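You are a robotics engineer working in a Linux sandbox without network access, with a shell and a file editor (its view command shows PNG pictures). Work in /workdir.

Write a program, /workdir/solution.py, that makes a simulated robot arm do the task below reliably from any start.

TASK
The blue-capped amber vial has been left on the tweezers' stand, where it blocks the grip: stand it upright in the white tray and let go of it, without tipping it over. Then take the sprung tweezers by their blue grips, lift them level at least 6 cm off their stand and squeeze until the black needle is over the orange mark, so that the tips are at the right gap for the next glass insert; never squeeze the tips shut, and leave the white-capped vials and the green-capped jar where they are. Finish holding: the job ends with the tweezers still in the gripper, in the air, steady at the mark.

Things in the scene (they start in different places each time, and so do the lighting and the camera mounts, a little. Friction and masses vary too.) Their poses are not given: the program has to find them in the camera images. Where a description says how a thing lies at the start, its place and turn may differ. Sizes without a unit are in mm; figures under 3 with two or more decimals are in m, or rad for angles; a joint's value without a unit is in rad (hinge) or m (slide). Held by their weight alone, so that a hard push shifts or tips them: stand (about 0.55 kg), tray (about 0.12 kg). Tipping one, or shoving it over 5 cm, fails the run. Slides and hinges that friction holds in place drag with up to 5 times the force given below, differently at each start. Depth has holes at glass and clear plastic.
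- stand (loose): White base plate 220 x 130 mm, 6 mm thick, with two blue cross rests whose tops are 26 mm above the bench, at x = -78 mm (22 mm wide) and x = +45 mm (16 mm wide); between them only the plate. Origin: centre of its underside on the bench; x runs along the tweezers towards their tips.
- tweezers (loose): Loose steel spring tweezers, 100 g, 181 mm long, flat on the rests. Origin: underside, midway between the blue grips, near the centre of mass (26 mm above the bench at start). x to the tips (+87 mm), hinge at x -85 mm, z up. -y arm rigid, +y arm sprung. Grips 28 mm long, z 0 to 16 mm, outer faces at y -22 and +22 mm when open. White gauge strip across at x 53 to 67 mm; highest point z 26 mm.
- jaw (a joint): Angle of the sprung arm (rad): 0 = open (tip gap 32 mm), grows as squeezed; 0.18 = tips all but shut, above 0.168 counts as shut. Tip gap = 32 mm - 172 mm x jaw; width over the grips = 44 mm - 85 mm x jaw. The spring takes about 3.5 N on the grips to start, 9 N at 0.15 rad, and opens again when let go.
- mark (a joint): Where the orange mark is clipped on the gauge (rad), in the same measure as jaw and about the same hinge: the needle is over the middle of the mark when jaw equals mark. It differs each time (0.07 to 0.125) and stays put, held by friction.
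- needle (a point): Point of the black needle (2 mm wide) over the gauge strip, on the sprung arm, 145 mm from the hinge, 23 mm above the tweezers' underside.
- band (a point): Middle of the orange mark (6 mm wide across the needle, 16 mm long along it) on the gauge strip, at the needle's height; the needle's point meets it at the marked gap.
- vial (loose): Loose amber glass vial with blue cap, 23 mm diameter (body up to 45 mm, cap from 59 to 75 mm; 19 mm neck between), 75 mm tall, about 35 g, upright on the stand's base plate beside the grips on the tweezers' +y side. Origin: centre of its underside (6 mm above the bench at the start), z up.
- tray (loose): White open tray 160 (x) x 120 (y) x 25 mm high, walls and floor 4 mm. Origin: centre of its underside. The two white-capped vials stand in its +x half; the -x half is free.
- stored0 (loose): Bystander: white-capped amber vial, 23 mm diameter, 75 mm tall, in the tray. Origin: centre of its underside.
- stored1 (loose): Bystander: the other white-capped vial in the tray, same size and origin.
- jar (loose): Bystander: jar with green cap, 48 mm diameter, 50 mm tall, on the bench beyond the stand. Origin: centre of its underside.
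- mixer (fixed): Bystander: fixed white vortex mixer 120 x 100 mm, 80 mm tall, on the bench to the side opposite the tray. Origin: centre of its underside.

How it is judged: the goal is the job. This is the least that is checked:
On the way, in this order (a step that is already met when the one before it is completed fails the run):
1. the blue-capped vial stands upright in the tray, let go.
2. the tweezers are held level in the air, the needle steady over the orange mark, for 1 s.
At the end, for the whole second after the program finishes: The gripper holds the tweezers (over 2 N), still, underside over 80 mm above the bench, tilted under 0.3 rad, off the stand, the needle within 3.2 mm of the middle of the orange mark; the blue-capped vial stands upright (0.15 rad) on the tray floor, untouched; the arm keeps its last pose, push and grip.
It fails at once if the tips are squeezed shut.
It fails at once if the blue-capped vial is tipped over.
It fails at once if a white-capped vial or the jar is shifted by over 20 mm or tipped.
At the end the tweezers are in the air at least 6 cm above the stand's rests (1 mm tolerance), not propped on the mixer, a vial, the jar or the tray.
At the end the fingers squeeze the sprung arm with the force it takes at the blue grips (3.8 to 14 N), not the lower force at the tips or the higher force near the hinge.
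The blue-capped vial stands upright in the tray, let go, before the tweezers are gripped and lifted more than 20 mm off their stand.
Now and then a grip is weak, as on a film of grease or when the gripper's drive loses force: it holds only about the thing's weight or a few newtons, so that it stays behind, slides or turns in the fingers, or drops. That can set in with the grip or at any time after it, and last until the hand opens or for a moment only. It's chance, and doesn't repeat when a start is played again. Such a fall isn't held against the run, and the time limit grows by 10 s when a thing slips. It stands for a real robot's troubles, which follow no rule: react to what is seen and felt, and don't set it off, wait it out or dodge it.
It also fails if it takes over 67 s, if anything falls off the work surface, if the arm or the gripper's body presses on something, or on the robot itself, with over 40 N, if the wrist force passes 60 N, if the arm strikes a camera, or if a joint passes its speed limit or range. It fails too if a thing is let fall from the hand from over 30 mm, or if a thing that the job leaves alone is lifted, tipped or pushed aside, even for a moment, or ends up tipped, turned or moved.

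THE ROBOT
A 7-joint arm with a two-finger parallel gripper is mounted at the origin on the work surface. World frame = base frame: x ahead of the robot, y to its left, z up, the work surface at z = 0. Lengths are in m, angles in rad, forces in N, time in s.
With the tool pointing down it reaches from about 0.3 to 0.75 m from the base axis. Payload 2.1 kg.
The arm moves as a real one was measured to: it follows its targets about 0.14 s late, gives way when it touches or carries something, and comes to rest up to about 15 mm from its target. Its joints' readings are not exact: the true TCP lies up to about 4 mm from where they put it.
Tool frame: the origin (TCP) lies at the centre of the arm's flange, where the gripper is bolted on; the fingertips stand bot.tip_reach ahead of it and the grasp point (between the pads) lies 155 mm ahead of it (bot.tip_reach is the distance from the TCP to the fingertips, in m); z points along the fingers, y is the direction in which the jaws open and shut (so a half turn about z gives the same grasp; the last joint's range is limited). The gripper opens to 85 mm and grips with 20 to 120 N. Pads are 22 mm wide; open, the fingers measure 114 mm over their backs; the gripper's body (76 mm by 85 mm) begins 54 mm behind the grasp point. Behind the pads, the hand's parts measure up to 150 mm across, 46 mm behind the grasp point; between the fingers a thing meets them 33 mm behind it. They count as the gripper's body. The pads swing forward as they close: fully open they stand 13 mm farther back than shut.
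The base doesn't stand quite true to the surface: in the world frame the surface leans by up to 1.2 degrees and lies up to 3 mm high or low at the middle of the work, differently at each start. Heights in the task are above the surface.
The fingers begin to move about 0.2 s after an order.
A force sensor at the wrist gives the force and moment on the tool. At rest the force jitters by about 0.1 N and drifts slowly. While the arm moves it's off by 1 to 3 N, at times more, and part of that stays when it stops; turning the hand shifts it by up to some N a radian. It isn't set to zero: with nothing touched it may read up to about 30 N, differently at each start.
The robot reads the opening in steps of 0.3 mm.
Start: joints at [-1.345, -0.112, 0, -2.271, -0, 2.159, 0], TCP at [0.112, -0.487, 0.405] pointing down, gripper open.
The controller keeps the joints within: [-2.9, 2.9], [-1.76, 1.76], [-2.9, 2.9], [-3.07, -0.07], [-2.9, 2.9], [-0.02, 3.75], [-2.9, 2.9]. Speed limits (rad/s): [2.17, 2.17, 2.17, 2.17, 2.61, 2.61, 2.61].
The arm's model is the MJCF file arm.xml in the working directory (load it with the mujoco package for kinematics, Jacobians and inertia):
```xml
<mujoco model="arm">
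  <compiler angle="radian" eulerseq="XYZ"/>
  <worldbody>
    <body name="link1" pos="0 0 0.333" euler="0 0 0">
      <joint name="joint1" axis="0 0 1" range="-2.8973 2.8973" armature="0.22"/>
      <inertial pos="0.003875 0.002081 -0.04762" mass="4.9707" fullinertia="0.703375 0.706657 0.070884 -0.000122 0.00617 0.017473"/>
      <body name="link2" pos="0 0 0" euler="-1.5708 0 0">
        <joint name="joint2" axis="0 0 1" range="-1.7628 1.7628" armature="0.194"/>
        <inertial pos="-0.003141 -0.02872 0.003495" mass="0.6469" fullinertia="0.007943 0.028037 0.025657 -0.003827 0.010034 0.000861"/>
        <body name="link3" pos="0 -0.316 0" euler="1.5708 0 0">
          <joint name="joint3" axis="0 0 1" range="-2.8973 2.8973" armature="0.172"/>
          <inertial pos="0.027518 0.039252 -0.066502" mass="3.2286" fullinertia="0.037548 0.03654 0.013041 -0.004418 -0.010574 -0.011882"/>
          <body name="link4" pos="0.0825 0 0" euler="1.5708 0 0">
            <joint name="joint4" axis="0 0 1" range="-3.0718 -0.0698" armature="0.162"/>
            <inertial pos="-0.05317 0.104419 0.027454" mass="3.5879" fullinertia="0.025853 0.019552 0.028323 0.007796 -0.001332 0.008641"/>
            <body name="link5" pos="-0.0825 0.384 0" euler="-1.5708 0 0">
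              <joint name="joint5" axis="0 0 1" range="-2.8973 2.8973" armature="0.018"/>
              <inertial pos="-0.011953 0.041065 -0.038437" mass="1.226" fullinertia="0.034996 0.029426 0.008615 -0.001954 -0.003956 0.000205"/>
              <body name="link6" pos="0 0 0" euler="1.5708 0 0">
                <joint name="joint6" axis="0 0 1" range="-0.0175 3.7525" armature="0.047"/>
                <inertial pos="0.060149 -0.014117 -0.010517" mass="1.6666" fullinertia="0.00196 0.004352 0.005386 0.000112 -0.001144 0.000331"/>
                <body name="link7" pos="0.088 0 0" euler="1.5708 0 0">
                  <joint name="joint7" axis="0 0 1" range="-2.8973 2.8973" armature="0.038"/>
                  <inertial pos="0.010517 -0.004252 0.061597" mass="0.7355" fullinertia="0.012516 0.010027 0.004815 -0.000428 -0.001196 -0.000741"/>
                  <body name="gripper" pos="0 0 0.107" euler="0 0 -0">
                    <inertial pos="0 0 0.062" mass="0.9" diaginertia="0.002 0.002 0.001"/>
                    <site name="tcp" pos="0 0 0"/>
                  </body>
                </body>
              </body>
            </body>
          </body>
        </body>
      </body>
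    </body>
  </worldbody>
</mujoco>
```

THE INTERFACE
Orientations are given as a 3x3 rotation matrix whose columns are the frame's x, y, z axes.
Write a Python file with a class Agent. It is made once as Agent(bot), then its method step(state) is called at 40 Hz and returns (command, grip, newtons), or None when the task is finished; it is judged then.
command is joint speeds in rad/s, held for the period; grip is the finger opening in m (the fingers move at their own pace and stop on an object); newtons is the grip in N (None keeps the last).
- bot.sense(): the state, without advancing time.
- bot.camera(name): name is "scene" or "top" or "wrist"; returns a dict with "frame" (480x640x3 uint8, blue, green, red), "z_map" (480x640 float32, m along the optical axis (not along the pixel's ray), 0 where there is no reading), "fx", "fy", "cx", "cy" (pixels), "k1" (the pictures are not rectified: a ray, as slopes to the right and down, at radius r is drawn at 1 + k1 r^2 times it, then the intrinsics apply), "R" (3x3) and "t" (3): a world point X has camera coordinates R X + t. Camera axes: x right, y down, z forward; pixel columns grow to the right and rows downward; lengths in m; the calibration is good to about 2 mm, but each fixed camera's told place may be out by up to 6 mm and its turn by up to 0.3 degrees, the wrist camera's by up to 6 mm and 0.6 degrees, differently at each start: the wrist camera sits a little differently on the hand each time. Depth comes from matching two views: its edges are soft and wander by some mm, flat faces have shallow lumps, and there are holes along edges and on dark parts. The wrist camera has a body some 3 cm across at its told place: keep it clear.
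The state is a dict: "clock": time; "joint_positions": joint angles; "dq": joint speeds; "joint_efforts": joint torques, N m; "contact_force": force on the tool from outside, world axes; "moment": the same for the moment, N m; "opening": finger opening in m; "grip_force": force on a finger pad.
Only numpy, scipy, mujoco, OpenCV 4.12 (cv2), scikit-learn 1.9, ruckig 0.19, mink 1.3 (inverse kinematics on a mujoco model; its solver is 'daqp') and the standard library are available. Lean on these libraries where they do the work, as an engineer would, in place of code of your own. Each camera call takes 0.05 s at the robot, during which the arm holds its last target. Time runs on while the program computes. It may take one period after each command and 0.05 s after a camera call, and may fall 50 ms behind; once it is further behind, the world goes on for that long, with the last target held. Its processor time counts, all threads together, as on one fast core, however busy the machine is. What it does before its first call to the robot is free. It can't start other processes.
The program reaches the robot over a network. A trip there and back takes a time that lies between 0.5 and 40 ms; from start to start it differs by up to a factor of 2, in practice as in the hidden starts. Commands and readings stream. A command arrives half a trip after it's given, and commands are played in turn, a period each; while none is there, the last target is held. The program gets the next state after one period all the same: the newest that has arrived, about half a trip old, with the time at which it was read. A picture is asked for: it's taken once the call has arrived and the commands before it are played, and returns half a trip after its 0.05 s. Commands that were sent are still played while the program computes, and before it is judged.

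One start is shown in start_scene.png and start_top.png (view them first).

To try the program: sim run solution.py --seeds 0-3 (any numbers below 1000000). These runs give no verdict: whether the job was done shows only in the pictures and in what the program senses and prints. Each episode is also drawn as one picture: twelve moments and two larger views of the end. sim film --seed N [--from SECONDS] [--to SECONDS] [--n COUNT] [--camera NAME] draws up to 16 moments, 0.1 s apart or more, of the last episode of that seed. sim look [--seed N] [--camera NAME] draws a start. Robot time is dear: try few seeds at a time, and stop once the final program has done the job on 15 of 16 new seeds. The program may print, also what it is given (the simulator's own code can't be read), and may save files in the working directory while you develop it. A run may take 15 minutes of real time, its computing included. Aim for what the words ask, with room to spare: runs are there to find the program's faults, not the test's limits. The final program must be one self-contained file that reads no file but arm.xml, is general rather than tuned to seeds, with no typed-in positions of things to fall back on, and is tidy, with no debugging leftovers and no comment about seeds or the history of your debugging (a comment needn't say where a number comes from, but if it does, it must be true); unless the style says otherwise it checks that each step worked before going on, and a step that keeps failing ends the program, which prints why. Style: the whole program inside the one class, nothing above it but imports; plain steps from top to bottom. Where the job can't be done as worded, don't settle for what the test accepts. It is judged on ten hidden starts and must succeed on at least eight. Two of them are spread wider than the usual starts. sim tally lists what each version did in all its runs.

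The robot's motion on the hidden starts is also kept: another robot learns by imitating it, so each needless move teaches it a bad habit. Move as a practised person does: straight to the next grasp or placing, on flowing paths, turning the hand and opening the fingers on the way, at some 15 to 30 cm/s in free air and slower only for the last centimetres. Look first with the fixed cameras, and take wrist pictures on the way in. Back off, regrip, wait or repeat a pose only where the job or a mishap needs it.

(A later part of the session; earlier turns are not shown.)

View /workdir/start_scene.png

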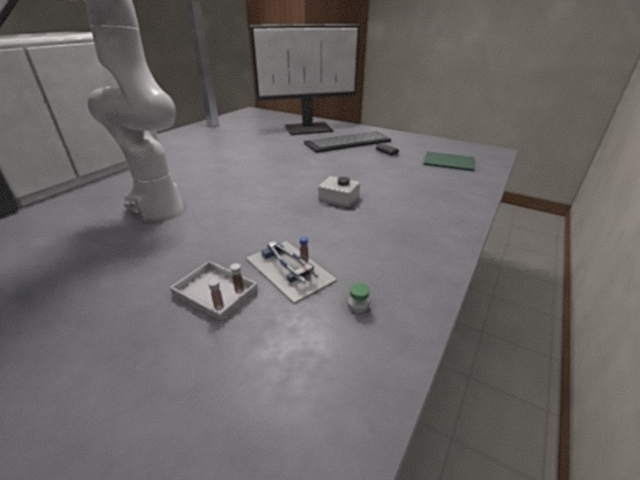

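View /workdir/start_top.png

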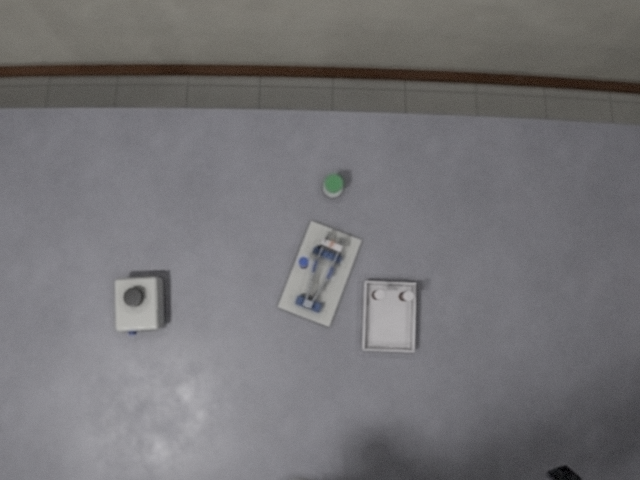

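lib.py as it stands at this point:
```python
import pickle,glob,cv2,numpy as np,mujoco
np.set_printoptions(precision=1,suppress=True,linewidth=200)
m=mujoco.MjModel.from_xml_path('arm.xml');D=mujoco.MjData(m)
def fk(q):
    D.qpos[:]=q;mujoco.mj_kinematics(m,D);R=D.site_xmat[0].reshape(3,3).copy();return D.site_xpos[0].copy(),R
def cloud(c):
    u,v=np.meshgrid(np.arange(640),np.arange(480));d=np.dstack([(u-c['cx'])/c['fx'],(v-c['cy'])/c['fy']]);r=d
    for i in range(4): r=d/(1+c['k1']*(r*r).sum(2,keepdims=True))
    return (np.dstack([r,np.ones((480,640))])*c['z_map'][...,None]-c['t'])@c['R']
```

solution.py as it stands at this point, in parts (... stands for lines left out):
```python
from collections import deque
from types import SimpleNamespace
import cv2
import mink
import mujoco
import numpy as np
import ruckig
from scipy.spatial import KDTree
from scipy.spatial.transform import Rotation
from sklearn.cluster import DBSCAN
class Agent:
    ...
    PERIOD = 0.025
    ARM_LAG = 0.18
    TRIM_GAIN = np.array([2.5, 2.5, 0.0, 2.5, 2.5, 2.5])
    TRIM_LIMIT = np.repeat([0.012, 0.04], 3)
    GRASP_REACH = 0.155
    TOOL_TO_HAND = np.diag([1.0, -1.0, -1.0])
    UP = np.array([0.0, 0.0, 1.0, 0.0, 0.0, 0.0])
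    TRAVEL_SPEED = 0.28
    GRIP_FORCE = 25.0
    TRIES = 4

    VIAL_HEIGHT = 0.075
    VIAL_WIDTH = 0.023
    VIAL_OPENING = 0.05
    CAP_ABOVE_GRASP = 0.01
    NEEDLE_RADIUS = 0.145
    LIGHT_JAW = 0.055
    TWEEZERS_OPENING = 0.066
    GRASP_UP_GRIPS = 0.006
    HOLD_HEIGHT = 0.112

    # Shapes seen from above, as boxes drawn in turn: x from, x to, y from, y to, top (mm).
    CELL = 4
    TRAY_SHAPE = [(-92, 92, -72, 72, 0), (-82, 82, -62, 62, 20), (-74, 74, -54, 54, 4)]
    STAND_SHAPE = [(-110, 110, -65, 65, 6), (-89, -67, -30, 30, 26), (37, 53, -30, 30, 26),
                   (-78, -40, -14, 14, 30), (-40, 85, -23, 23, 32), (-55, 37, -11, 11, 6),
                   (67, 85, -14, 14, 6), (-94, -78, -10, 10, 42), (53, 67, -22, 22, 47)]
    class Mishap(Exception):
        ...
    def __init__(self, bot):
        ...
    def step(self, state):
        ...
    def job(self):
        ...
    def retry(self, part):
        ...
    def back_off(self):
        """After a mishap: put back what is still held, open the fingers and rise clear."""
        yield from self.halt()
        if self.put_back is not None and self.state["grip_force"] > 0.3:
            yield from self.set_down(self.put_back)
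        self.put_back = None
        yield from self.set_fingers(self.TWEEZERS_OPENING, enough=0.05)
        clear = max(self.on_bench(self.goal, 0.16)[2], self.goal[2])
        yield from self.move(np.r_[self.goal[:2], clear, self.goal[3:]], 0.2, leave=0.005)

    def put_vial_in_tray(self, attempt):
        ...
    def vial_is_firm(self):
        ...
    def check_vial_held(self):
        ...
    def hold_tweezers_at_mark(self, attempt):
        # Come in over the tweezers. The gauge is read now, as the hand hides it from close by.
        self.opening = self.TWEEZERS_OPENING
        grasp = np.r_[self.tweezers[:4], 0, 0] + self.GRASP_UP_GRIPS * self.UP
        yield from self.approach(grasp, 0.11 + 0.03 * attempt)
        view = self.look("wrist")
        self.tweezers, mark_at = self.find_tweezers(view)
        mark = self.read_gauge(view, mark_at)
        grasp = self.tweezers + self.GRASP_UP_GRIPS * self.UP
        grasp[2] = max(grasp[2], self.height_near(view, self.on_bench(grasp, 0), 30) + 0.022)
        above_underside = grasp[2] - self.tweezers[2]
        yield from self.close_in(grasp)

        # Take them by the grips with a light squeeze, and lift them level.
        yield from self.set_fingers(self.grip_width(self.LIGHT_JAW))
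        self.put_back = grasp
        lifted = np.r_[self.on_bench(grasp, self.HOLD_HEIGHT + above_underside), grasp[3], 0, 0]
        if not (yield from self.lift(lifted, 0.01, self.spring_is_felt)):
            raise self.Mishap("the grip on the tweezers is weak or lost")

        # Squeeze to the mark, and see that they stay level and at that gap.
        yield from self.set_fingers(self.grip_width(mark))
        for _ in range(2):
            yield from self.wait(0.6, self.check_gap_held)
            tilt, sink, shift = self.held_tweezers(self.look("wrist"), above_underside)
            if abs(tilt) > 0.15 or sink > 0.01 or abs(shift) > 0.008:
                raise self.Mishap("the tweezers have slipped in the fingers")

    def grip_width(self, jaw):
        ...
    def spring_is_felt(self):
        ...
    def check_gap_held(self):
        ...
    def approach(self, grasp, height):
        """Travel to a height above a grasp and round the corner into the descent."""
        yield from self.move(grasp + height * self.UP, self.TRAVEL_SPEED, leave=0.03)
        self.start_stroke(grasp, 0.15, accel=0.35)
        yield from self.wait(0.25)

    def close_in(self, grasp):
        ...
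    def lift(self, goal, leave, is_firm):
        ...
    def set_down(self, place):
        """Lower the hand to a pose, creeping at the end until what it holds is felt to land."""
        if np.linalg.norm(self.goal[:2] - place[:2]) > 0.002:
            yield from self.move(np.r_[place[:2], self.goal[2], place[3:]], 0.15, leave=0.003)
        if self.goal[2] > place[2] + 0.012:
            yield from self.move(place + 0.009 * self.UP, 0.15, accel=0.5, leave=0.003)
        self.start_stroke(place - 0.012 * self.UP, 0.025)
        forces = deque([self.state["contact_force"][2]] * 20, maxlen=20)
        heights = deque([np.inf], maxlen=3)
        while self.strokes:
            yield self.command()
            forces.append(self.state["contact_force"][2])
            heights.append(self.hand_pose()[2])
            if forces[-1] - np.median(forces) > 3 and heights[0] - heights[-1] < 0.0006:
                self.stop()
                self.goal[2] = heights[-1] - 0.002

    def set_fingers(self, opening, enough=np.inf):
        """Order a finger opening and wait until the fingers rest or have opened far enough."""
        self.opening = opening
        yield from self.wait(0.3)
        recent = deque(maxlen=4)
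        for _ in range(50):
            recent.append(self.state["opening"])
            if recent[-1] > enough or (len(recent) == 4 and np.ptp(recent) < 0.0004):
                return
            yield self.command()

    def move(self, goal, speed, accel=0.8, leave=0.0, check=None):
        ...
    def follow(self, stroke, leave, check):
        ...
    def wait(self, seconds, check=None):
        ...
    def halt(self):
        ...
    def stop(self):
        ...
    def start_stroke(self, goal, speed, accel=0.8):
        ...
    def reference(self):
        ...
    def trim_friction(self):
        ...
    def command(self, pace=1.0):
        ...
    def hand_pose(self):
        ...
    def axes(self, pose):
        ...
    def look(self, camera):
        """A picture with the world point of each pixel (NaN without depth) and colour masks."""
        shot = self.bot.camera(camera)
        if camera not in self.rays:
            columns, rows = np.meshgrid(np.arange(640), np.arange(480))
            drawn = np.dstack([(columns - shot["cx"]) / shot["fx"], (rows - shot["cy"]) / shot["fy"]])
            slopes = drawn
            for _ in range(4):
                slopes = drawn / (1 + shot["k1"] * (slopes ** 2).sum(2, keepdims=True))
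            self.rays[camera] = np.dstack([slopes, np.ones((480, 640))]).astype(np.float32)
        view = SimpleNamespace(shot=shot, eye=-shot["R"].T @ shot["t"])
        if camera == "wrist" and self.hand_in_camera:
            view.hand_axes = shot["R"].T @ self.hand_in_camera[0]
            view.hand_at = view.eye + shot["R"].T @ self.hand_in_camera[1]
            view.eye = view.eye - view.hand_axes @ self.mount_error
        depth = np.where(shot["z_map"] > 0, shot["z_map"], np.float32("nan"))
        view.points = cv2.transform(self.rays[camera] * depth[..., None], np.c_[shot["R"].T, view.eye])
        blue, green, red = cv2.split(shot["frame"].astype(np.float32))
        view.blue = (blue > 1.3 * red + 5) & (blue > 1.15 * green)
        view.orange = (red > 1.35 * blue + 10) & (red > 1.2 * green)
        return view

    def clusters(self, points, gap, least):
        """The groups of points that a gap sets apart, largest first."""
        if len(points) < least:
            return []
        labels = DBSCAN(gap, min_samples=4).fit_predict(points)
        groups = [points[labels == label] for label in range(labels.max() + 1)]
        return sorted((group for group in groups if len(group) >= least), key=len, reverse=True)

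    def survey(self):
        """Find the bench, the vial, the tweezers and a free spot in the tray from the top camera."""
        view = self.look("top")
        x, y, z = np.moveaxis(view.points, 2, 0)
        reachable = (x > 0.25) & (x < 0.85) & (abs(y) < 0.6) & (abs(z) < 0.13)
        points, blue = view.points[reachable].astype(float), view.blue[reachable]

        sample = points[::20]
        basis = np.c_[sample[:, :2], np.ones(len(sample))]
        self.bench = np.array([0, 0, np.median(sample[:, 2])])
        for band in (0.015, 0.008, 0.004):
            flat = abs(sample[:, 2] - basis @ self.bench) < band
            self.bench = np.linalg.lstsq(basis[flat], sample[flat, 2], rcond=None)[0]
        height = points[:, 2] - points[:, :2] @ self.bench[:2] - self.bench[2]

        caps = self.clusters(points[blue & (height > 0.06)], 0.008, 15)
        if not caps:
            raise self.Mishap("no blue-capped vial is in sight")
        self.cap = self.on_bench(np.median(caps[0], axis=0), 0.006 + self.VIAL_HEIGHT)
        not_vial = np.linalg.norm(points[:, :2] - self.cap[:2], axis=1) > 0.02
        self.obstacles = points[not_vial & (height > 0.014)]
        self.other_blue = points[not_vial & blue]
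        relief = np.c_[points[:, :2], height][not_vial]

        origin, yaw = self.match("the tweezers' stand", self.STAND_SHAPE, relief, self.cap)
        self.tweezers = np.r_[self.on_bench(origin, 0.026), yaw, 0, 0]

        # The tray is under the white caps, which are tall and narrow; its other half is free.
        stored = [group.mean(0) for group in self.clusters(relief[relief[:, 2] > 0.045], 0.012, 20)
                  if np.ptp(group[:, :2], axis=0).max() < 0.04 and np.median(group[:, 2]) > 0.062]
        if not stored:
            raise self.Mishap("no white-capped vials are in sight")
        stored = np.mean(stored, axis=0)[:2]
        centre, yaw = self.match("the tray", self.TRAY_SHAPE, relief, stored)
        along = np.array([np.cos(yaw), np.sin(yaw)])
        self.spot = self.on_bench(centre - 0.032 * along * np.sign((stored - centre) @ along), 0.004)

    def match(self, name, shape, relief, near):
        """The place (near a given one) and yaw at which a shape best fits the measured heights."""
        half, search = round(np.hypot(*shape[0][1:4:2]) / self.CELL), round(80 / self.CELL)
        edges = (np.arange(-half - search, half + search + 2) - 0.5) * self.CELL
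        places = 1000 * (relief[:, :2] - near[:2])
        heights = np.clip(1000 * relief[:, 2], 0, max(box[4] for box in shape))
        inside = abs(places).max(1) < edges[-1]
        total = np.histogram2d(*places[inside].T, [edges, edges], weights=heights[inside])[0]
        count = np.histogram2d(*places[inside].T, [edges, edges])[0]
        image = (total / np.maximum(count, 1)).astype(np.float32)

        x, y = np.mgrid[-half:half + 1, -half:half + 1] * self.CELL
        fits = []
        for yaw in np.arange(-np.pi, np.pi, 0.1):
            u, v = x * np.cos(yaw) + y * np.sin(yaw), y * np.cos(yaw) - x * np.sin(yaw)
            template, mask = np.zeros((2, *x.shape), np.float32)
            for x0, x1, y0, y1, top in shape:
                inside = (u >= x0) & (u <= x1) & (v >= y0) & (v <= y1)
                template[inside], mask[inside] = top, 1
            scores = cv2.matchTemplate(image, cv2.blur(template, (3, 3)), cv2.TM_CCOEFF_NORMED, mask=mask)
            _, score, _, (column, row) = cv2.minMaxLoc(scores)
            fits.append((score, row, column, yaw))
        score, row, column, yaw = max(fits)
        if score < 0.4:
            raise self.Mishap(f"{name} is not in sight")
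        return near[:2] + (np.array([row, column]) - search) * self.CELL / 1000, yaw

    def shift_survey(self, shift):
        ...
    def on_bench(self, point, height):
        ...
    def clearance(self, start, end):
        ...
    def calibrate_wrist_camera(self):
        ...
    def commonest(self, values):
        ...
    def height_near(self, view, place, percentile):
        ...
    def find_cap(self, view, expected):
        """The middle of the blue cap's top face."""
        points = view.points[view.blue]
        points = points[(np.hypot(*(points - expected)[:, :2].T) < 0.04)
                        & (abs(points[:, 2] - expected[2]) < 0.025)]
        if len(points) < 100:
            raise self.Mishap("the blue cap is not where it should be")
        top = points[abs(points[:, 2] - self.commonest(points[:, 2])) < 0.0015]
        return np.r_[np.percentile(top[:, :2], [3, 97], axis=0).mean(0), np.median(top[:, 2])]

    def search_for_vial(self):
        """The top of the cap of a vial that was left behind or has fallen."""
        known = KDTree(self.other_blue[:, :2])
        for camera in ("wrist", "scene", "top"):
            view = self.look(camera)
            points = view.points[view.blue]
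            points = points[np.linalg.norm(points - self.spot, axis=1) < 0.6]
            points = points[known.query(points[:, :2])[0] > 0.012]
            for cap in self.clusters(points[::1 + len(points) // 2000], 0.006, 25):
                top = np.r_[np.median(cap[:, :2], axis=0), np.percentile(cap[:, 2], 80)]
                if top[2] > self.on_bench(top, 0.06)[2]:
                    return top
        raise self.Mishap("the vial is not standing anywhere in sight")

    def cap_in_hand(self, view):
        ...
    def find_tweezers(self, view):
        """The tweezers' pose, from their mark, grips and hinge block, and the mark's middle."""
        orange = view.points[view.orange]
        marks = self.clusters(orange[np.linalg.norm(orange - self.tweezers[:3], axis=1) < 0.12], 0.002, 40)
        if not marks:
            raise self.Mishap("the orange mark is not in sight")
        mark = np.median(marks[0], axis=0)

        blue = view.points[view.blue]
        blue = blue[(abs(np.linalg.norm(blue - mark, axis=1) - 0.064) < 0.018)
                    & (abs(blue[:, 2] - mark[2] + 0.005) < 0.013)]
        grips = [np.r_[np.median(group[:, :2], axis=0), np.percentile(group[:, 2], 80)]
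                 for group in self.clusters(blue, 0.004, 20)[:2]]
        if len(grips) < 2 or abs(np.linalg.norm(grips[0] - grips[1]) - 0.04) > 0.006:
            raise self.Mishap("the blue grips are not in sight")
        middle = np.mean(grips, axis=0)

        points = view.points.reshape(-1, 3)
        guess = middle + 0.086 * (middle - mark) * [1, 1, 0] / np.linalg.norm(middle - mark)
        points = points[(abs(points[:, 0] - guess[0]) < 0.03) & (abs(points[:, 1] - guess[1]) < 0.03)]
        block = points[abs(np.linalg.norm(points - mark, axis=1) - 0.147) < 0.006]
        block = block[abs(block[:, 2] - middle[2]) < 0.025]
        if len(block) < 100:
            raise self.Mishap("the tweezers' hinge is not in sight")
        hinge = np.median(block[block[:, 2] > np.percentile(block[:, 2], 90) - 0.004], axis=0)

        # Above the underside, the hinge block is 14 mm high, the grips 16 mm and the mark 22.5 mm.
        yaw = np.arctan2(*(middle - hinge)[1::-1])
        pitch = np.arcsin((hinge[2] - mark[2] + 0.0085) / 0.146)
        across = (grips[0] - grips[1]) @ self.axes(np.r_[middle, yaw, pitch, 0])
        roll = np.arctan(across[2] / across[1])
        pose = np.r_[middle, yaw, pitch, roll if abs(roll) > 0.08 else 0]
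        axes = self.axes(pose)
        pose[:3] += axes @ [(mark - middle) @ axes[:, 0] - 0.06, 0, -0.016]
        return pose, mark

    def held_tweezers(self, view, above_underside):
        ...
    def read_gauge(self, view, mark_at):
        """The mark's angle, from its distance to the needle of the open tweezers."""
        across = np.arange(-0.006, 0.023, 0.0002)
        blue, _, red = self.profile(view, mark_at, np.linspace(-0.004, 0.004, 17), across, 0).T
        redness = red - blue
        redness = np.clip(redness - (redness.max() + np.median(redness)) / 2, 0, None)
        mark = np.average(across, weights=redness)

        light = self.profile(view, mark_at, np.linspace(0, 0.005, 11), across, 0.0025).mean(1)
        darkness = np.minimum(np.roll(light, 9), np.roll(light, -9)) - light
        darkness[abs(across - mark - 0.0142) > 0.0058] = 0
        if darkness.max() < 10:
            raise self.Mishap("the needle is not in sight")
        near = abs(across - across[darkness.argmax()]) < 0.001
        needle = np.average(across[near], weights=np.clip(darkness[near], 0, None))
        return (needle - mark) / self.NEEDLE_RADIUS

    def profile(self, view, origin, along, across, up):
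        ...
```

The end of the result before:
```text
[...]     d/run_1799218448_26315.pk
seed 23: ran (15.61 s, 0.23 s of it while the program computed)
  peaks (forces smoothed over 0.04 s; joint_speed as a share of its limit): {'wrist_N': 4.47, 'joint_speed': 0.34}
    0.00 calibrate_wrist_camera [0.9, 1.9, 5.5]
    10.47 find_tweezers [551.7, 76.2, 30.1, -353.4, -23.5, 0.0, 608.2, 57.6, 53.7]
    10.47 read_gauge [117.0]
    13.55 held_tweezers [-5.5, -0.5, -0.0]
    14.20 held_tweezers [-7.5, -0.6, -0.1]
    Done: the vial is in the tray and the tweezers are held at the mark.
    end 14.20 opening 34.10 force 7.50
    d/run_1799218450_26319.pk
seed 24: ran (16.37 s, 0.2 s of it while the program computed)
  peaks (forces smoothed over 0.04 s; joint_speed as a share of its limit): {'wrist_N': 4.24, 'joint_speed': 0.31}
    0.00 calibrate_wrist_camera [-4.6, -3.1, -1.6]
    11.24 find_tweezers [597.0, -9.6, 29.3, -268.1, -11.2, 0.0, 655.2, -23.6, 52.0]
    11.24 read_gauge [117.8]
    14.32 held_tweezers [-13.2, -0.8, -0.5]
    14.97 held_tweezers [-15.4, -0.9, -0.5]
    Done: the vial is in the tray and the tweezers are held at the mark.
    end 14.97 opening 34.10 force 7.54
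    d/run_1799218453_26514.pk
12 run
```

```bash
cd /workdir; cat > scan.py <<'E'
from lib import *
import sys,re,solution
fs=[f for a in sys.argv[1:] for f in re.findall(r'd/run\S+',open(a).read())]
ims=[]
for f in fs:
    log,p=pickle.load(open(f,'rb'));ev=[];prev=False
    for i,(st,ref,tr,g) in enumerate(log):
        F=st['grip_force'];o=st['opening']
        w=(g<.013 and o<.0235 and F<18) or (.03<g<.04 and i>30 and log[i-30][3]<.04 and log[i-30][3]>.03 and F<5)
        if w:ev.append('%.2f:%.1f'%(st['clock'],F))
    print(f,ev[:14],len(ev))
    ims.append(np.hstack([p[k]['frame'][60:420,200:440] for k in(-5,-1)]))
while len(ims)%4:ims.append(ims[0]*0)
cv2.imwrite('o.png',np.vstack([np.hstack(ims[i:i+4]) for i in range(0,len(ims),4)]))
E
python scan.py r1.txt
cat > marg.py <<'E'
from lib import *
import re,sys
src=open('solution.py').read()
src=src.replace("        if score < ","        print('%.2f'%score,end=' ')\n        if score < ").replace("        if darkness.max() <","        print('dark %.0f'%darkness.max(),end=' ')\n        if darkness.max() <")
src=src.replace("        mark = np.median(marks[0]","        print('mk',len(marks[0]),end=' ')\n        mark = np.median(marks[0]").replace("        if len(grips) < 2","        print('gr',[len(g) for g in self.clusters(blue,.004,8)],'%.1f'%(1000*np.linalg.norm(grips[0]-grips[1])),end=' ')\n        if len(grips) < 2").replace("        if len(block) < 100","        print('bl',len(block),end=' ')\n        if len(block) < 100").replace("        if not stored","        print('st',len(stored),len(caps[0]),end=' ')\n        if not stored")
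ns={};exec(src,ns)
class B:
    def camera(s,n):return s.c
for f in sorted(glob.glob('d/run*'))[4:]:
    log,p=pickle.load(open(f,'rb'));b=B();a=ns['Agent'](b);a.state=log[0][0];b.c=p[0];a.survey();b.c=p[1];a.calibrate_wrist_camera();b.c=p[-4]
    try:v=a.look('wrist');y=a.tweezers[3];a.tweezers,mk=a.find_tweezers(v);print('%.4f'%a.read_gauge(v,mk),'dyaw %.2f'%(a.tweezers[3]-y))
    except Exception as e:print(e)
E
python marg.py
```

View /workdir/o.png

```text
d/run_1799218330_21576.pk [] 0
d/run_1799218333_21579.pk [] 0
d/run_1799218338_21578.pk ['4.46:0.3'] 1
d/run_1799218333_21575.pk [] 0
d/run_1799218387_23691.pk ['4.63:0.3'] 1
d/run_1799218390_23743.pk [] 0
d/run_1799218396_23755.pk [] 0
d/run_1799218392_23891.pk [] 0
d/run_1799218446_26139.pk [] 0
d/run_1799218448_26315.pk ['3.99:0.3'] 1
d/run_1799218450_26319.pk ['4.91:13.1', '4.93:6.3', '4.96:2.4', '4.98:1.1', '5.01:0.9', '5.03:0.9', '5.06:0.9'] 7
d/run_1799218453_26514.pk [] 0
0.82 st 2 50 0.59 mk 111 gr [271, 269] 38.4 bl 1313 dark 86 0.0795 dyaw -0.00
0.83 st 2 53 0.60 mk 146 gr [214, 196] 38.3 bl 1493 dark 76 0.0887 dyaw -0.01
0.82 st 2 48 0.57 mk 148 gr [248, 229] 38.7 bl 1860 dark 77 0.1188 dyaw -0.06
0.84 st 2 56 0.56 mk 150 gr [267, 241] 38.2 bl 1089 dark 64 0.0919 dyaw -0.03
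0.78 st 2 44 0.60 mk 136 gr [195, 181] 38.5 bl 1763 dark 42 0.1125 dyaw -0.06
0.86 st 2 58 0.60 mk 128 gr [216, 211] 37.9 bl 1104 dark 38 0.1188 dyaw -0.03
0.86 st 2 48 0.61 mk 110 gr [235, 225] 38.6 bl 1258 dark 66 0.1007 dyaw -0.02
0.84 st 2 45 0.60 mk 146 gr [227, 208] 38.1 bl 1334 dark 77 0.0820 dyaw 0.00
0.84 st 2 46 0.65 mk 140 gr [254, 216] 38.5 bl 1182 dark 70 0.1007 dyaw -0.08
0.83 st 2 46 0.63 mk 106 gr [186, 176] 38.4 bl 1321 dark 69 0.1135 dyaw -0.00
0.83 st 2 44 0.58 mk 99 gr [170, 133] 38.4 bl 1410 dark 63 0.1122 dyaw -0.03
0.84 st 2 48 0.57 mk 81 gr [126, 99] 38.9 bl 1321 dark 22 0.0882 dyaw -0.06
0.86 st 2 48 0.62 mk 130 gr [240, 237] 38.0 bl 1029 dark 65 0.0812 dyaw 0.03
0.81 st 2 50 0.54 mk 134 gr [256, 253] 38.4 bl 1762 dark 70 0.1174 dyaw -0.02
0.84 st 2 61 0.54 mk 132 gr [242, 230] 38.2 bl 1189 dark 58 0.1063 dyaw -0.06
0.88 st 2 54 0.58 mk 116 gr [145, 98] 38.4 bl 1329 dark 71 0.1143 dyaw -0.04
0.82 st 2 29 0.58 mk 145 gr [197, 177] 37.7 bl 1730 dark 56 0.0951 dyaw -0.06
0.87 st 2 66 0.63 mk 109 gr [240, 237] 38.0 bl 1486 dark 80 0.1050 dyaw -0.01
0.84 st 2 47 0.59 mk 84 gr [217, 180] 38.9 bl 1555 dark 71 0.1170 dyaw -0.01
0.83 st 2 40 0.59 mk 128 gr [203, 198] 38.8 bl 1482 dark 65 0.1178 dyaw -0.03
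```

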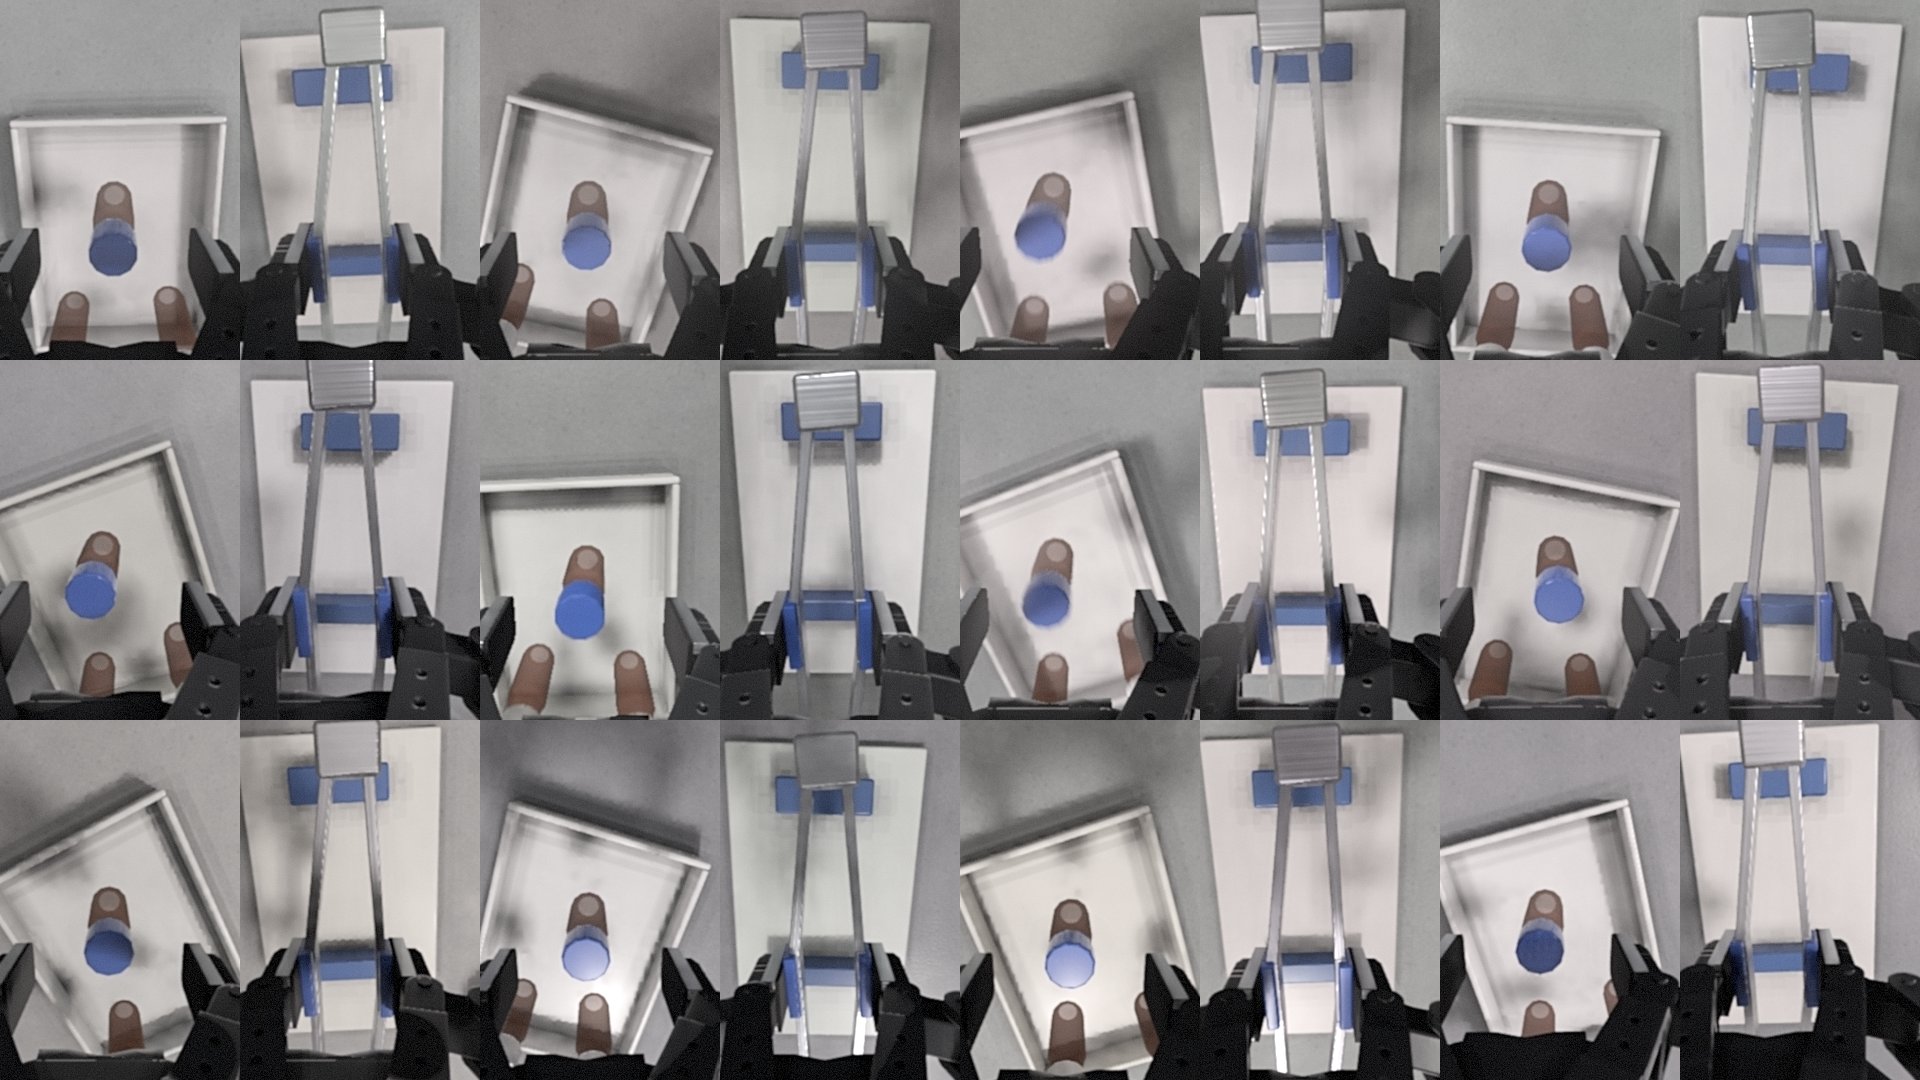

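```bash
cd /workdir; cat > g.py <<'E'
from lib import *
src=open('solution.py').read().replace("        return (needle - mark) / self.NEEDLE_RADIUS","        o=(mark_at-self.tweezers[:3])@self.axes(self.tweezers);print('needle y %.2f'%((o[1]+needle)*1000),end=' ')\n        return (needle - mark) / self.NEEDLE_RADIUS")
ns={};exec(src,ns)
class B:
    def camera(s,n):return s.c
ims=[];caps=[]
for f in sorted(glob.glob('d/run*'))[4:]:
    log,p=pickle.load(open(f,'rb'));b=B();a=ns['Agent'](b);a.state=log[0][0];b.c=p[0];a.survey()
    v=a.look('top');k=(np.hypot(*(v.points-a.cap)[...,:2].T).T<.009)&(v.points[...,2]>a.cap[2]-.012);c=p[0]['frame'][k].astype(float);print('top b/r %.2f'%np.median(c[:,0]/c[:,2]),end=' ')
    b.c=p[1];a.calibrate_wrist_camera()
    for j,e in((2,a.cap),(-7,None),(-6,None),(-5,a.spot+[0,0,.075])):
        b.c=p[j];v=a.look('wrist');cp=a.find_cap(v,v.hand_at if e is None else e);k=(np.hypot(*(v.points-cp)[...,:2].T).T<.009)&(abs(v.points[...,2]-cp[2])<.002);c=p[j]['frame'][k].astype(float);print('%.2f(%.2f)'%(v.blue[k].mean(),np.percentile(c[:,0]/c[:,2],10)),end=' ')
    b.c=p[-4];v=a.look('wrist');a.tweezers,mk=a.find_tweezers(v);a.read_gauge(v,mk);print()
    C=v.shot['R']@(mk-v.eye);u=int(C[0]/C[2]*330+314);w=int(C[1]/C[2]*330+236)
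    ims.append(cv2.resize(p[-4]['frame'][w-25:w+25,u-35:u+45],None,fx=4.5,fy=4.5,interpolation=cv2.INTER_CUBIC))
cv2.imwrite('o.png',np.vstack([np.hstack(ims[i:i+5]) for i in range(0,20,5)]))
E
python g.py
```

View /workdir/o.png

```text
top b/r 1.69 1.00(1.60) 0.98(1.38) 0.95(1.36) 1.00(1.40) needle y 18.89 
top b/r 1.74 1.00(1.61) 1.00(1.58) 1.00(1.60) 1.00(1.57) needle y 19.38 
top b/r 1.56 1.00(1.88) 1.00(1.96) 1.00(1.81) 1.00(1.86) needle y 18.73 
top b/r 1.73 1.00(1.84) 1.00(1.66) 1.00(1.65) 1.00(1.88) needle y 18.87 
top b/r 1.56 1.00(1.57) 0.58(1.30) 0.38(1.31) 0.75(1.29) needle y 18.64 
top b/r 1.80 1.00(1.91) 1.00(1.93) 1.00(1.93) 1.00(1.90) needle y 19.03 
top b/r 1.57 1.00(1.90) 1.00(1.95) 1.00(1.96) 1.00(1.95) needle y 18.94 
top b/r 1.70 1.00(1.82) 1.00(1.67) 1.00(1.64) 1.00(1.66) needle y 18.99 
top b/r 1.61 1.00(1.80) 0.89(1.40) 0.90(1.40) 1.00(1.48) needle y 19.32 
top b/r 1.79 1.00(1.55) 1.00(1.47) 1.00(1.45) 1.00(1.49) needle y 18.80 
top b/r 1.69 1.00(1.61) 1.00(1.50) 0.99(1.47) 1.00(1.50) needle y 18.88 
top b/r 1.52 1.00(1.56) 0.86(1.36) 0.99(1.44) 1.00(1.45) needle y 19.87 
top b/r 1.55 1.00(1.92) 1.00(1.82) 1.00(1.82) 1.00(1.98) needle y 18.66 
top b/r 1.85 1.00(2.16) 1.00(2.25) 1.00(2.23) 1.00(2.19) needle y 18.70 
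top b/r 1.76 1.00(1.68) 1.00(1.60) 1.00(1.64) 1.00(1.63) needle y 18.75 
top b/r 1.57 1.00(1.65) 1.00(1.58) 1.00(1.60) 1.00(1.55) needle y 19.53 
top b/r 1.42 1.00(1.50) 0.93(1.47) 0.91(1.43) 1.00(1.73) needle y 19.34 
top b/r 1.79 1.00(1.56) 0.89(1.33) 0.22(1.13) 0.53(1.22) needle y 18.64 
top b/r 1.68 1.00(1.56) 0.52(1.18) 0.18(1.09) 0.56(1.22) needle y 19.21 
top b/r 1.51 1.00(1.86) 0.98(1.55) 1.00(1.59) 1.00(1.71) needle y 19.16 
/workdir/g.py:12: RuntimeWarning: divide by zero encountered in divide
  b.c=p[j];v=a.look('wrist');cp=a.find_cap(v,v.hand_at if e is None else e);k=(np.hypot(*(v.points-cp)[...,:2].T).T<.009)&(abs(v.points[...,2]-cp[2])<.002);c=p[j]['frame'][k].astype(float);print('%.2f(%.2f)'%(v.blue[k].mean(),np.percentile(c[:,0]/c[:,2],10)),end=' ')
/workdir/g.py:12: RuntimeWarning: divide by zero encountered in divide
  b.c=p[j];v=a.look('wrist');cp=a.find_cap(v,v.hand_at if e is None else e);k=(np.hypot(*(v.points-cp)[...,:2].T).T<.009)&(abs(v.points[...,2]-cp[2])<.002);c=p[j]['frame'][k].astype(float);print('%.2f(%.2f)'%(v.blue[k].mean(),np.percentile(c[:,0]/c[:,2],10)),end=' ')
```

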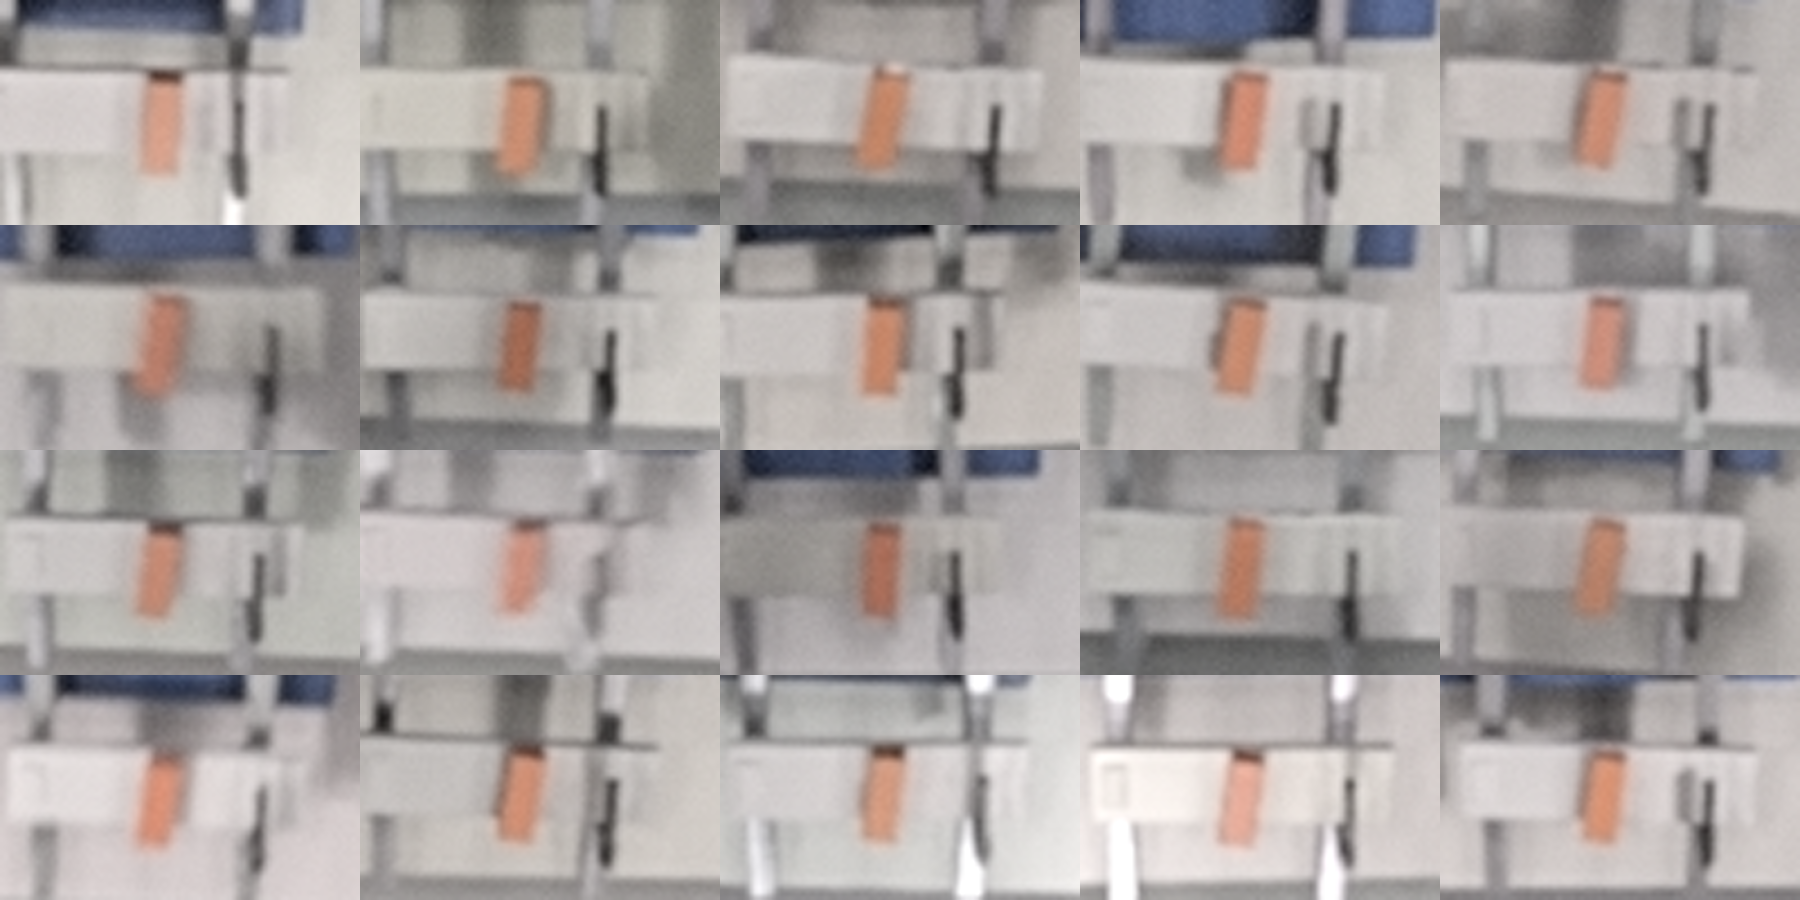

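```bash
cd /workdir; python - <<'E'
s=open('solution.py').read()
def rep(a,b):
    global s
    assert s.count(a)==1,a
    s=s.replace(a,b)
def between(a,b,new):
    global s
    i=s.index(a);j=s.index(b,i);s=s[:i]+new+s[j:]
between('        if np.linalg.norm(self.goal[:2] - place[:2])','    def set_fingers','''        if np.linalg.norm(self.goal[:2] - place[:2]) > 0.002:
            yield from self.move(np.r_[place[:2], self.goal[2], place[3:]], 0.15, leave=0.003)
        near = np.r_[place[:2], min(self.goal[2], place[2] + 0.009), place[3:]]
        lowering, creeping = self.start_stroke(near, 0.15, accel=0.5), None
        forces = deque([self.state["contact_force"][2]] * 20, maxlen=20)
        heights = deque([np.inf], maxlen=3)
        while self.strokes:
            if not creeping and lowering.left * lowering.length < 0.003:
                creeping = self.start_stroke(place - 0.012 * self.UP, 0.025)
            yield self.command()
            forces.append(self.state["contact_force"][2])
            heights.append(self.hand_pose()[2])
            push, stalled = forces[-1] - np.median(forces), heights[0] - heights[-1] < 0.0006
            if push > 10 or (creeping and stalled and push > 3) or not self.holds_something():
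                self.stop()
                self.goal[2] = heights[-1] - 0.002

    def holds_something(self):
        return self.state["grip_force"] > 0.1 or self.state["opening"] > self.opening + 0.002

''')
rep('self.state["grip_force"] > 0.3:','self.holds_something():')
rep('''leave=0.03)
        self.start_stroke(grasp, 0.15, accel=0.35)
        yield from self.wait(0.25)''','''leave=0.03)
        self.start_stroke(grasp, 0.15, accel=0.35)
        yield from self.wait(0.375)''')
rep('''        blue, green, red = cv2.split(shot["frame"].astype(np.float32))
        view.blue = (blue > 1.3 * red + 5) & (blue > 1.15 * green)
        view.orange = (red > 1.35 * blue + 10) & (red > 1.2 * green)
''','''        blue, green, red = cv2.split(shot["frame"].astype(np.float32) + 15)
        view.blueness = blue / red
        view.blue = (view.blueness > 1.27) & (blue > 1.12 * green)
        view.orange = (view.blueness < 0.78) & (red > 1.14 * green)
''')
rep("fit_predict(points)","fit_predict(points[:, :3])")
rep("        points, blue = view.points[reachable].astype(float), view.blue[reachable]\n","        points = view.points[reachable].astype(float)\n")
between('        caps = self.clusters(points[blue','        not_vial =','''        # The vials' caps are tall and narrow; the bluest is the one to move.
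        tall = np.c_[points[:, :2], height, view.blueness[reachable]][height > 0.053]
        caps = [np.median(group, axis=0) for group in self.clusters(tall, 0.012, 20)
                if np.ptp(group[:, :2], axis=0).max() < 0.038 and np.median(group[:, 2]) > 0.064]
        caps.sort(key=lambda cap: cap[3])
        if len(caps) < 2 or caps[-1][3] < caps[0][3] + 0.08:
            raise self.Mishap("the blue-capped and the white-capped vials are not all in sight")
        self.cap = self.on_bench(caps.pop(), 0.006 + self.VIAL_HEIGHT)
''')
rep("points[not_vial & blue]","points[not_vial & view.blue[reachable]]")
between("        # The tray is under the white caps","        centre, yaw = self.match(\"the tray\"",'''        # The tray is under the white caps; its other half is free.
        stored = np.mean(caps, axis=0)[:2]
''')
between('        """The middle of the blue cap','    def search_for_vial','''        """The middle of the blue cap's top face, taken by its height since glare can whiten it."""
        offset = view.points - expected.astype(np.float32)
        near = (np.hypot(offset[..., 0], offset[..., 1]) < 0.04) & (abs(offset[..., 2]) < 0.025)
        points, blue = view.points[near], view.points[near & view.blue]
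        if len(blue) < 60:
            raise self.Mishap("the blue cap is not where it should be")
        points = points[np.linalg.norm(points - np.median(blue, axis=0), axis=1) < 0.027]
        top = points[abs(points[:, 2] - self.commonest(points[:, 2])) < 0.0015]
        return np.r_[np.percentile(top[:, :2], [5, 95], axis=0).mean(0), np.median(top[:, 2])]

''')
between("        marks = self.clusters(orange","        blue = view.points[view.blue]\n        blue = blue[","""        expected = self.tweezers[:3] + self.axes(self.tweezers) @ [0.06, 0, 0.022]
        marks = self.clusters(orange[np.linalg.norm(orange - expected, axis=1) < 0.12], 0.002, 40)
        if not marks:
            raise self.Mishap("the orange mark is not in sight")
        mark = min((np.median(group, axis=0) for group in marks),
                   key=lambda place: np.linalg.norm(place - expected))

""")
rep("        darkness[abs(across - mark - 0.0142) > 0.0058] = 0\n","        sideways = (mark_at - self.tweezers[:3]) @ self.axes(self.tweezers)[:, 1] + across\n        darkness[abs(sideways - self.NEEDLE_OFF_AXIS) > 0.002] = 0\n")
rep("    NEEDLE_RADIUS = 0.145\n","    NEEDLE_RADIUS = 0.145\n    NEEDLE_OFF_AXIS = 0.019\n")
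rep("        return (needle - mark) / self.NEEDLE_RADIUS\n","""        angle = (needle - mark) / self.NEEDLE_RADIUS
        if not 0.06 < angle < 0.135:
            raise self.Mishap(f"the mark reads {angle:.3f} rad, which is off the gauge")
        return angle
""")
rep("np.arange(-0.006, 0.023, 0.0002)","np.arange(-0.006, 0.025, 0.0002)")
rep("self.approach(grasp, 0.11 + 0.03","self.approach(grasp, 0.115 + 0.03")
open('solution.py','w').write(s)
E
cat > g2.py <<'E'
from lib import *
import solution,time
class B:
    def camera(s,n):return s.c
for f in sorted(glob.glob('d/run*'))[4:]:
    log,p=pickle.load(open(f,'rb'));b=B();a=solution.Agent(b);a.state=log[0][0];b.c=p[0];a.survey()
    b.c=p[1];a.calibrate_wrist_camera();T=[]
    for j,e in((2,a.cap),(-7,None),(-6,None),(-5,a.spot+[0,0,.075])):
        b.c=p[j];t=time.process_time();v=a.look('wrist');e=v.hand_at if e is None else e;print((a.find_cap(v,e)-e)*1000,end=' ');T.append(time.process_time()-t)
    b.c=p[-4];t=time.process_time();v=a.look('wrist');a.tweezers,mk=a.find_tweezers(v);print('%.4f'%a.read_gauge(v,mk),'%.3f %.3f'%(max(T),time.process_time()-t))
E
python g2.py
```

```bash
cd /workdir; cat > inj_base.py <<'E'
ns={};exec(open('dev.py').read(),ns);import numpy as np
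class Agent(ns['Agent']):
    n=0;t0=None
    def step(s,st):
        st=dict(st);t=st['clock'];F=st['grip_force']
        vial=s.opening<.013 and F>15; tw=.03<s.opening<.04 and F>4 and st['opening']>.03
        if MODE=='weak':      # false weak readings: once on the vial, once on the tweezers
            if s.n==0 and vial: s.n=1;s.t0=t+.3
            if s.n==2 and tw: s.n=3;s.t0=t+1.5
            if s.n in(1,3) and t>s.t0:
                st['grip_force']=min(F,2.)
                if F==0:s.n+=1
        r=super().step(st)
        if MODE=='drop_tw' and r:
            if s.n==0 and tw:s.n=1;s.t0=t+DT
            if s.n==1 and s.t0<t<s.t0+.3:r=(r[0],.047,r[2])
        if MODE=='drop_vial' and r:
            if s.n==0 and vial:s.n=1;s.t0=t+DT
            if s.n==1 and s.t0<t<s.t0+.3:r=(r[0],.026,r[2])
        return r
E
mk(){ (echo "MODE='$1';DT=$2"; cat inj_base.py) > inj.py; sim run inj.py --seeds $3 | grep -v -e survey -e calibrate -e printed; }
mk weak 0 30-30; mk drop_tw 1.3 31-32
```

```text
[0.  5.4 2.1] [-2.5  0.1  9. ] [-2.7  0.3  8.9] [ 1.3 -4.6  2.8] 0.0796 0.045 0.042
[ 0.2  7.8 -0.9] [-3.  -0.6  9.7] [-2.9 -0.5  9.6] [-2.4 -1.1  0. ] 0.0887 0.031 0.041
[ 1.1  3.  -0.3] [-2.1  1.6  8.8] [-1.9  1.8  8.7] [ 0.7 -2.8 -0.1] 0.1188 0.040 0.046
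[0.8 1.3 7. ] [-2.2  0.6  8.4] [-2.   0.6  8.4] [-1.7 -3.7  7.9] 0.0921 0.037 0.055
[-8.5 -3.6  1.2] [-2.1 -1.2  9.3] [-1.9 -0.9  9.2] [ 3.2 -3.   1.6] 0.1128 0.045 0.056
[4.4 2.3 6.1] [-1.1  1.1  7.2] [-0.9  0.8  7.2] [1.2 0.2 7.7] 0.1188 0.041 0.056
[-1.8 -2.3  4.7] [-0.6  1.8  8.8] [-0.8 -0.4  8.8] [3.  2.1 3.6] 0.1008 0.031 0.040
[ 1.2 -4.5  6.9] [-1.3  0.5  9.8] [-2.8  0.4  9.8] [ 1.1 -1.5  7.7] 0.0821 0.041 0.055
[-8.4 -4.5 -2.7] [-1.6 -0.  11.9] [-1.5  0.  11.8] [-2.6 -7.1 -1.2] 0.1007 0.039 0.055
[3.7 7.6 4.8] [-1.8 -0.9 11.2] [-1.8 -0.9 11.2] [6.6 5.1 3. ] 0.1136 0.038 0.048
[ 3.6 -6.8  1. ] [-1.2 -0.6 12.9] [-0.8 -0.5 12.9] [ 6.3 -8.2  0.4] 0.1123 0.045 0.056
[ 0.5 -3.3 -1.7] [-2.8  0.2 12.5] [-2.8  0.1 12.5] [-0.   0.4 -2.8] 0.0893 0.031 0.039
[ 6.9 -4.7  2.4] [-1.4  0.9 11.1] [-1.3  1.  11.1] [ 6.  -3.9  0.5] 0.0812 0.037 0.041
[-0.5 -1.5  4.5] [-1.8  0.3 11.9] [-1.8  0.4 11.9] [2.5 0.2 4.7] 0.1174 0.041 0.046
[ 0.6  3.9 -1.6] [-3.  -0.7 11.5] [-3.  -0.7 11.5] [ 0.8  2.5 -2.9] 0.1062 0.045 0.054
[-5.9 -3.8  7.3] [-1.5  0.4 12.9] [-1.5  0.4 13. ] [-6.6 -6.1  7.3] 0.1144 0.045 0.040
[-5.2 -3.1 -5.3] [-2.1  0.9 12.8] [-2.1  0.9 12.7] [-3.  -1.1 -2.9] 0.0951 0.040 0.045
[ 0.5  2.9 -0.1] [-1.4 -0.9 12.3] [-1.  -1.  12.2] [4.7 0.8 0.2] 0.1042 0.032 0.047
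[0.7 4.9 2.5] [-2.9  1.  10.4] [-2.7  0.9 10.4] [2.4 3.8 3. ] 0.1168 0.033 0.035
[ 5.3 -6.4  4.7] [-0.7  0.1 11.7] [-0.7  0.  11.7] [ 7.4 -6.7  5.6] 0.1178 0.031 0.039
```

```text
seed 30: ran (24.74 s, 0.36 s of it while the program computed)
  peaks (forces smoothed over 0.04 s; joint_speed as a share of its limit): {'wrist_N': 4.79, 'joint_speed': 0.33}
    3.72 find_cap [562.3, 119.3, 80.0]
    The grip on the vial is weak: gripping again.
    7.74 find_cap [565.7, 119.4, 110.6]
    9.44 find_cap [487.2, -259.1, 146.5]
    11.57 find_cap [494.2, -307.7, 81.4]
    13.65 find_tweezers [597.8, 94.2, 26.7, 322.8, -9.1, 0.0, 652.3, 119.7, 49.1]
    13.65 read_gauge [85.9]
    hold_tweezers_at_mark: the fingers do not hold the marked gap.
    19.48 find_tweezers [595.9, 92.7, 26.6, 306.1, -9.2, 0.0, 650.8, 117.3, 49.2]
    19.48 read_gauge [87.8]
    22.68 held_tweezers [-4.9, 0.5, 2.6]
    23.33 held_tweezers [-2.2, 0.6, 2.6]
    Done: the vial is in the tray and the tweezers are held at the mark.
    end 23.33 opening 36.54 force 6.66
    d/run_1799218762_4257.pk
seed 30 drawn, picture: /workdir/pics/film_29_30.png
1 run
seed 31: ran (19.33 s, 0.15 s of it while the program computed)
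  peaks (forces smoothed over 0.04 s; joint_speed as a share of its limit): {'wrist_N': 4.59, 'joint_speed': 0.31}
    3.38 find_cap [609.8, 24.3, 84.7]
    5.13 find_cap [610.0, 24.5, 111.4]
    6.34 find_cap [477.4, 232.4, 138.5]
    8.54 find_cap [455.1, 265.5, 80.9]
    10.32 find_tweezers [607.7, -21.7, 29.9, 64.0, -30.4, 0.0, 666.3, -9.9, 54.1]
    10.32 read_gauge [73.4]
    hold_tweezers_at_mark: the fingers do not hold the marked gap.
    hold_tweezers_at_mark: the blue grips are not in sight.
    hold_tweezers_at_mark: the blue grips are not in sight.
    hold_tweezers_at_mark: the blue grips are not in sight.
    Stopped: hold_tweezers_at_mark failed 4 times.
    end 17.98 opening 66.12 force 0.00
    d/run_1799218838_5856.pk
seed 32: ran (20.63 s, 0.33 s of it while the program computed)
  peaks (forces smoothed over 0.04 s; joint_speed as a share of its limit): {'wrist_N': 4.41, 'joint_speed': 0.33}
    3.66 find_cap [563.5, 99.7, 83.9]
    5.41 find_cap [563.0, 99.5, 110.5]
    6.81 find_cap [421.4, 364.0, 142.9]
    8.97 find_cap [417.5, 409.9, 80.8]
    10.94 find_tweezers [587.8, 63.4, 29.7, 205.8, -15.5, 0.0, 645.8, 77.4, 52.5]
    10.94 read_gauge [118.2]
    hold_tweezers_at_mark: the fingers do not hold the marked gap.
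    15.38 find_tweezers [585.2, 47.5, 29.7, 51.1, -15.5, 0.0, 644.7, 52.0, 52.5]
    15.38 read_gauge [118.6]
    18.57 held_tweezers [-9.2, -0.6, -0.3]
    19.23 held_tweezers [-9.7, -0.7, -0.2]
    Done: the vial is in the tray and the tweezers are held at the mark.
    end 19.23 opening 34.10 force 7.64
    d/run_1799218846_5857.pk
seed 31 drawn, picture: /workdir/pics/film_31_31.png
seed 32 drawn, picture: /workdir/pics/film_31_32.png
2 run
```

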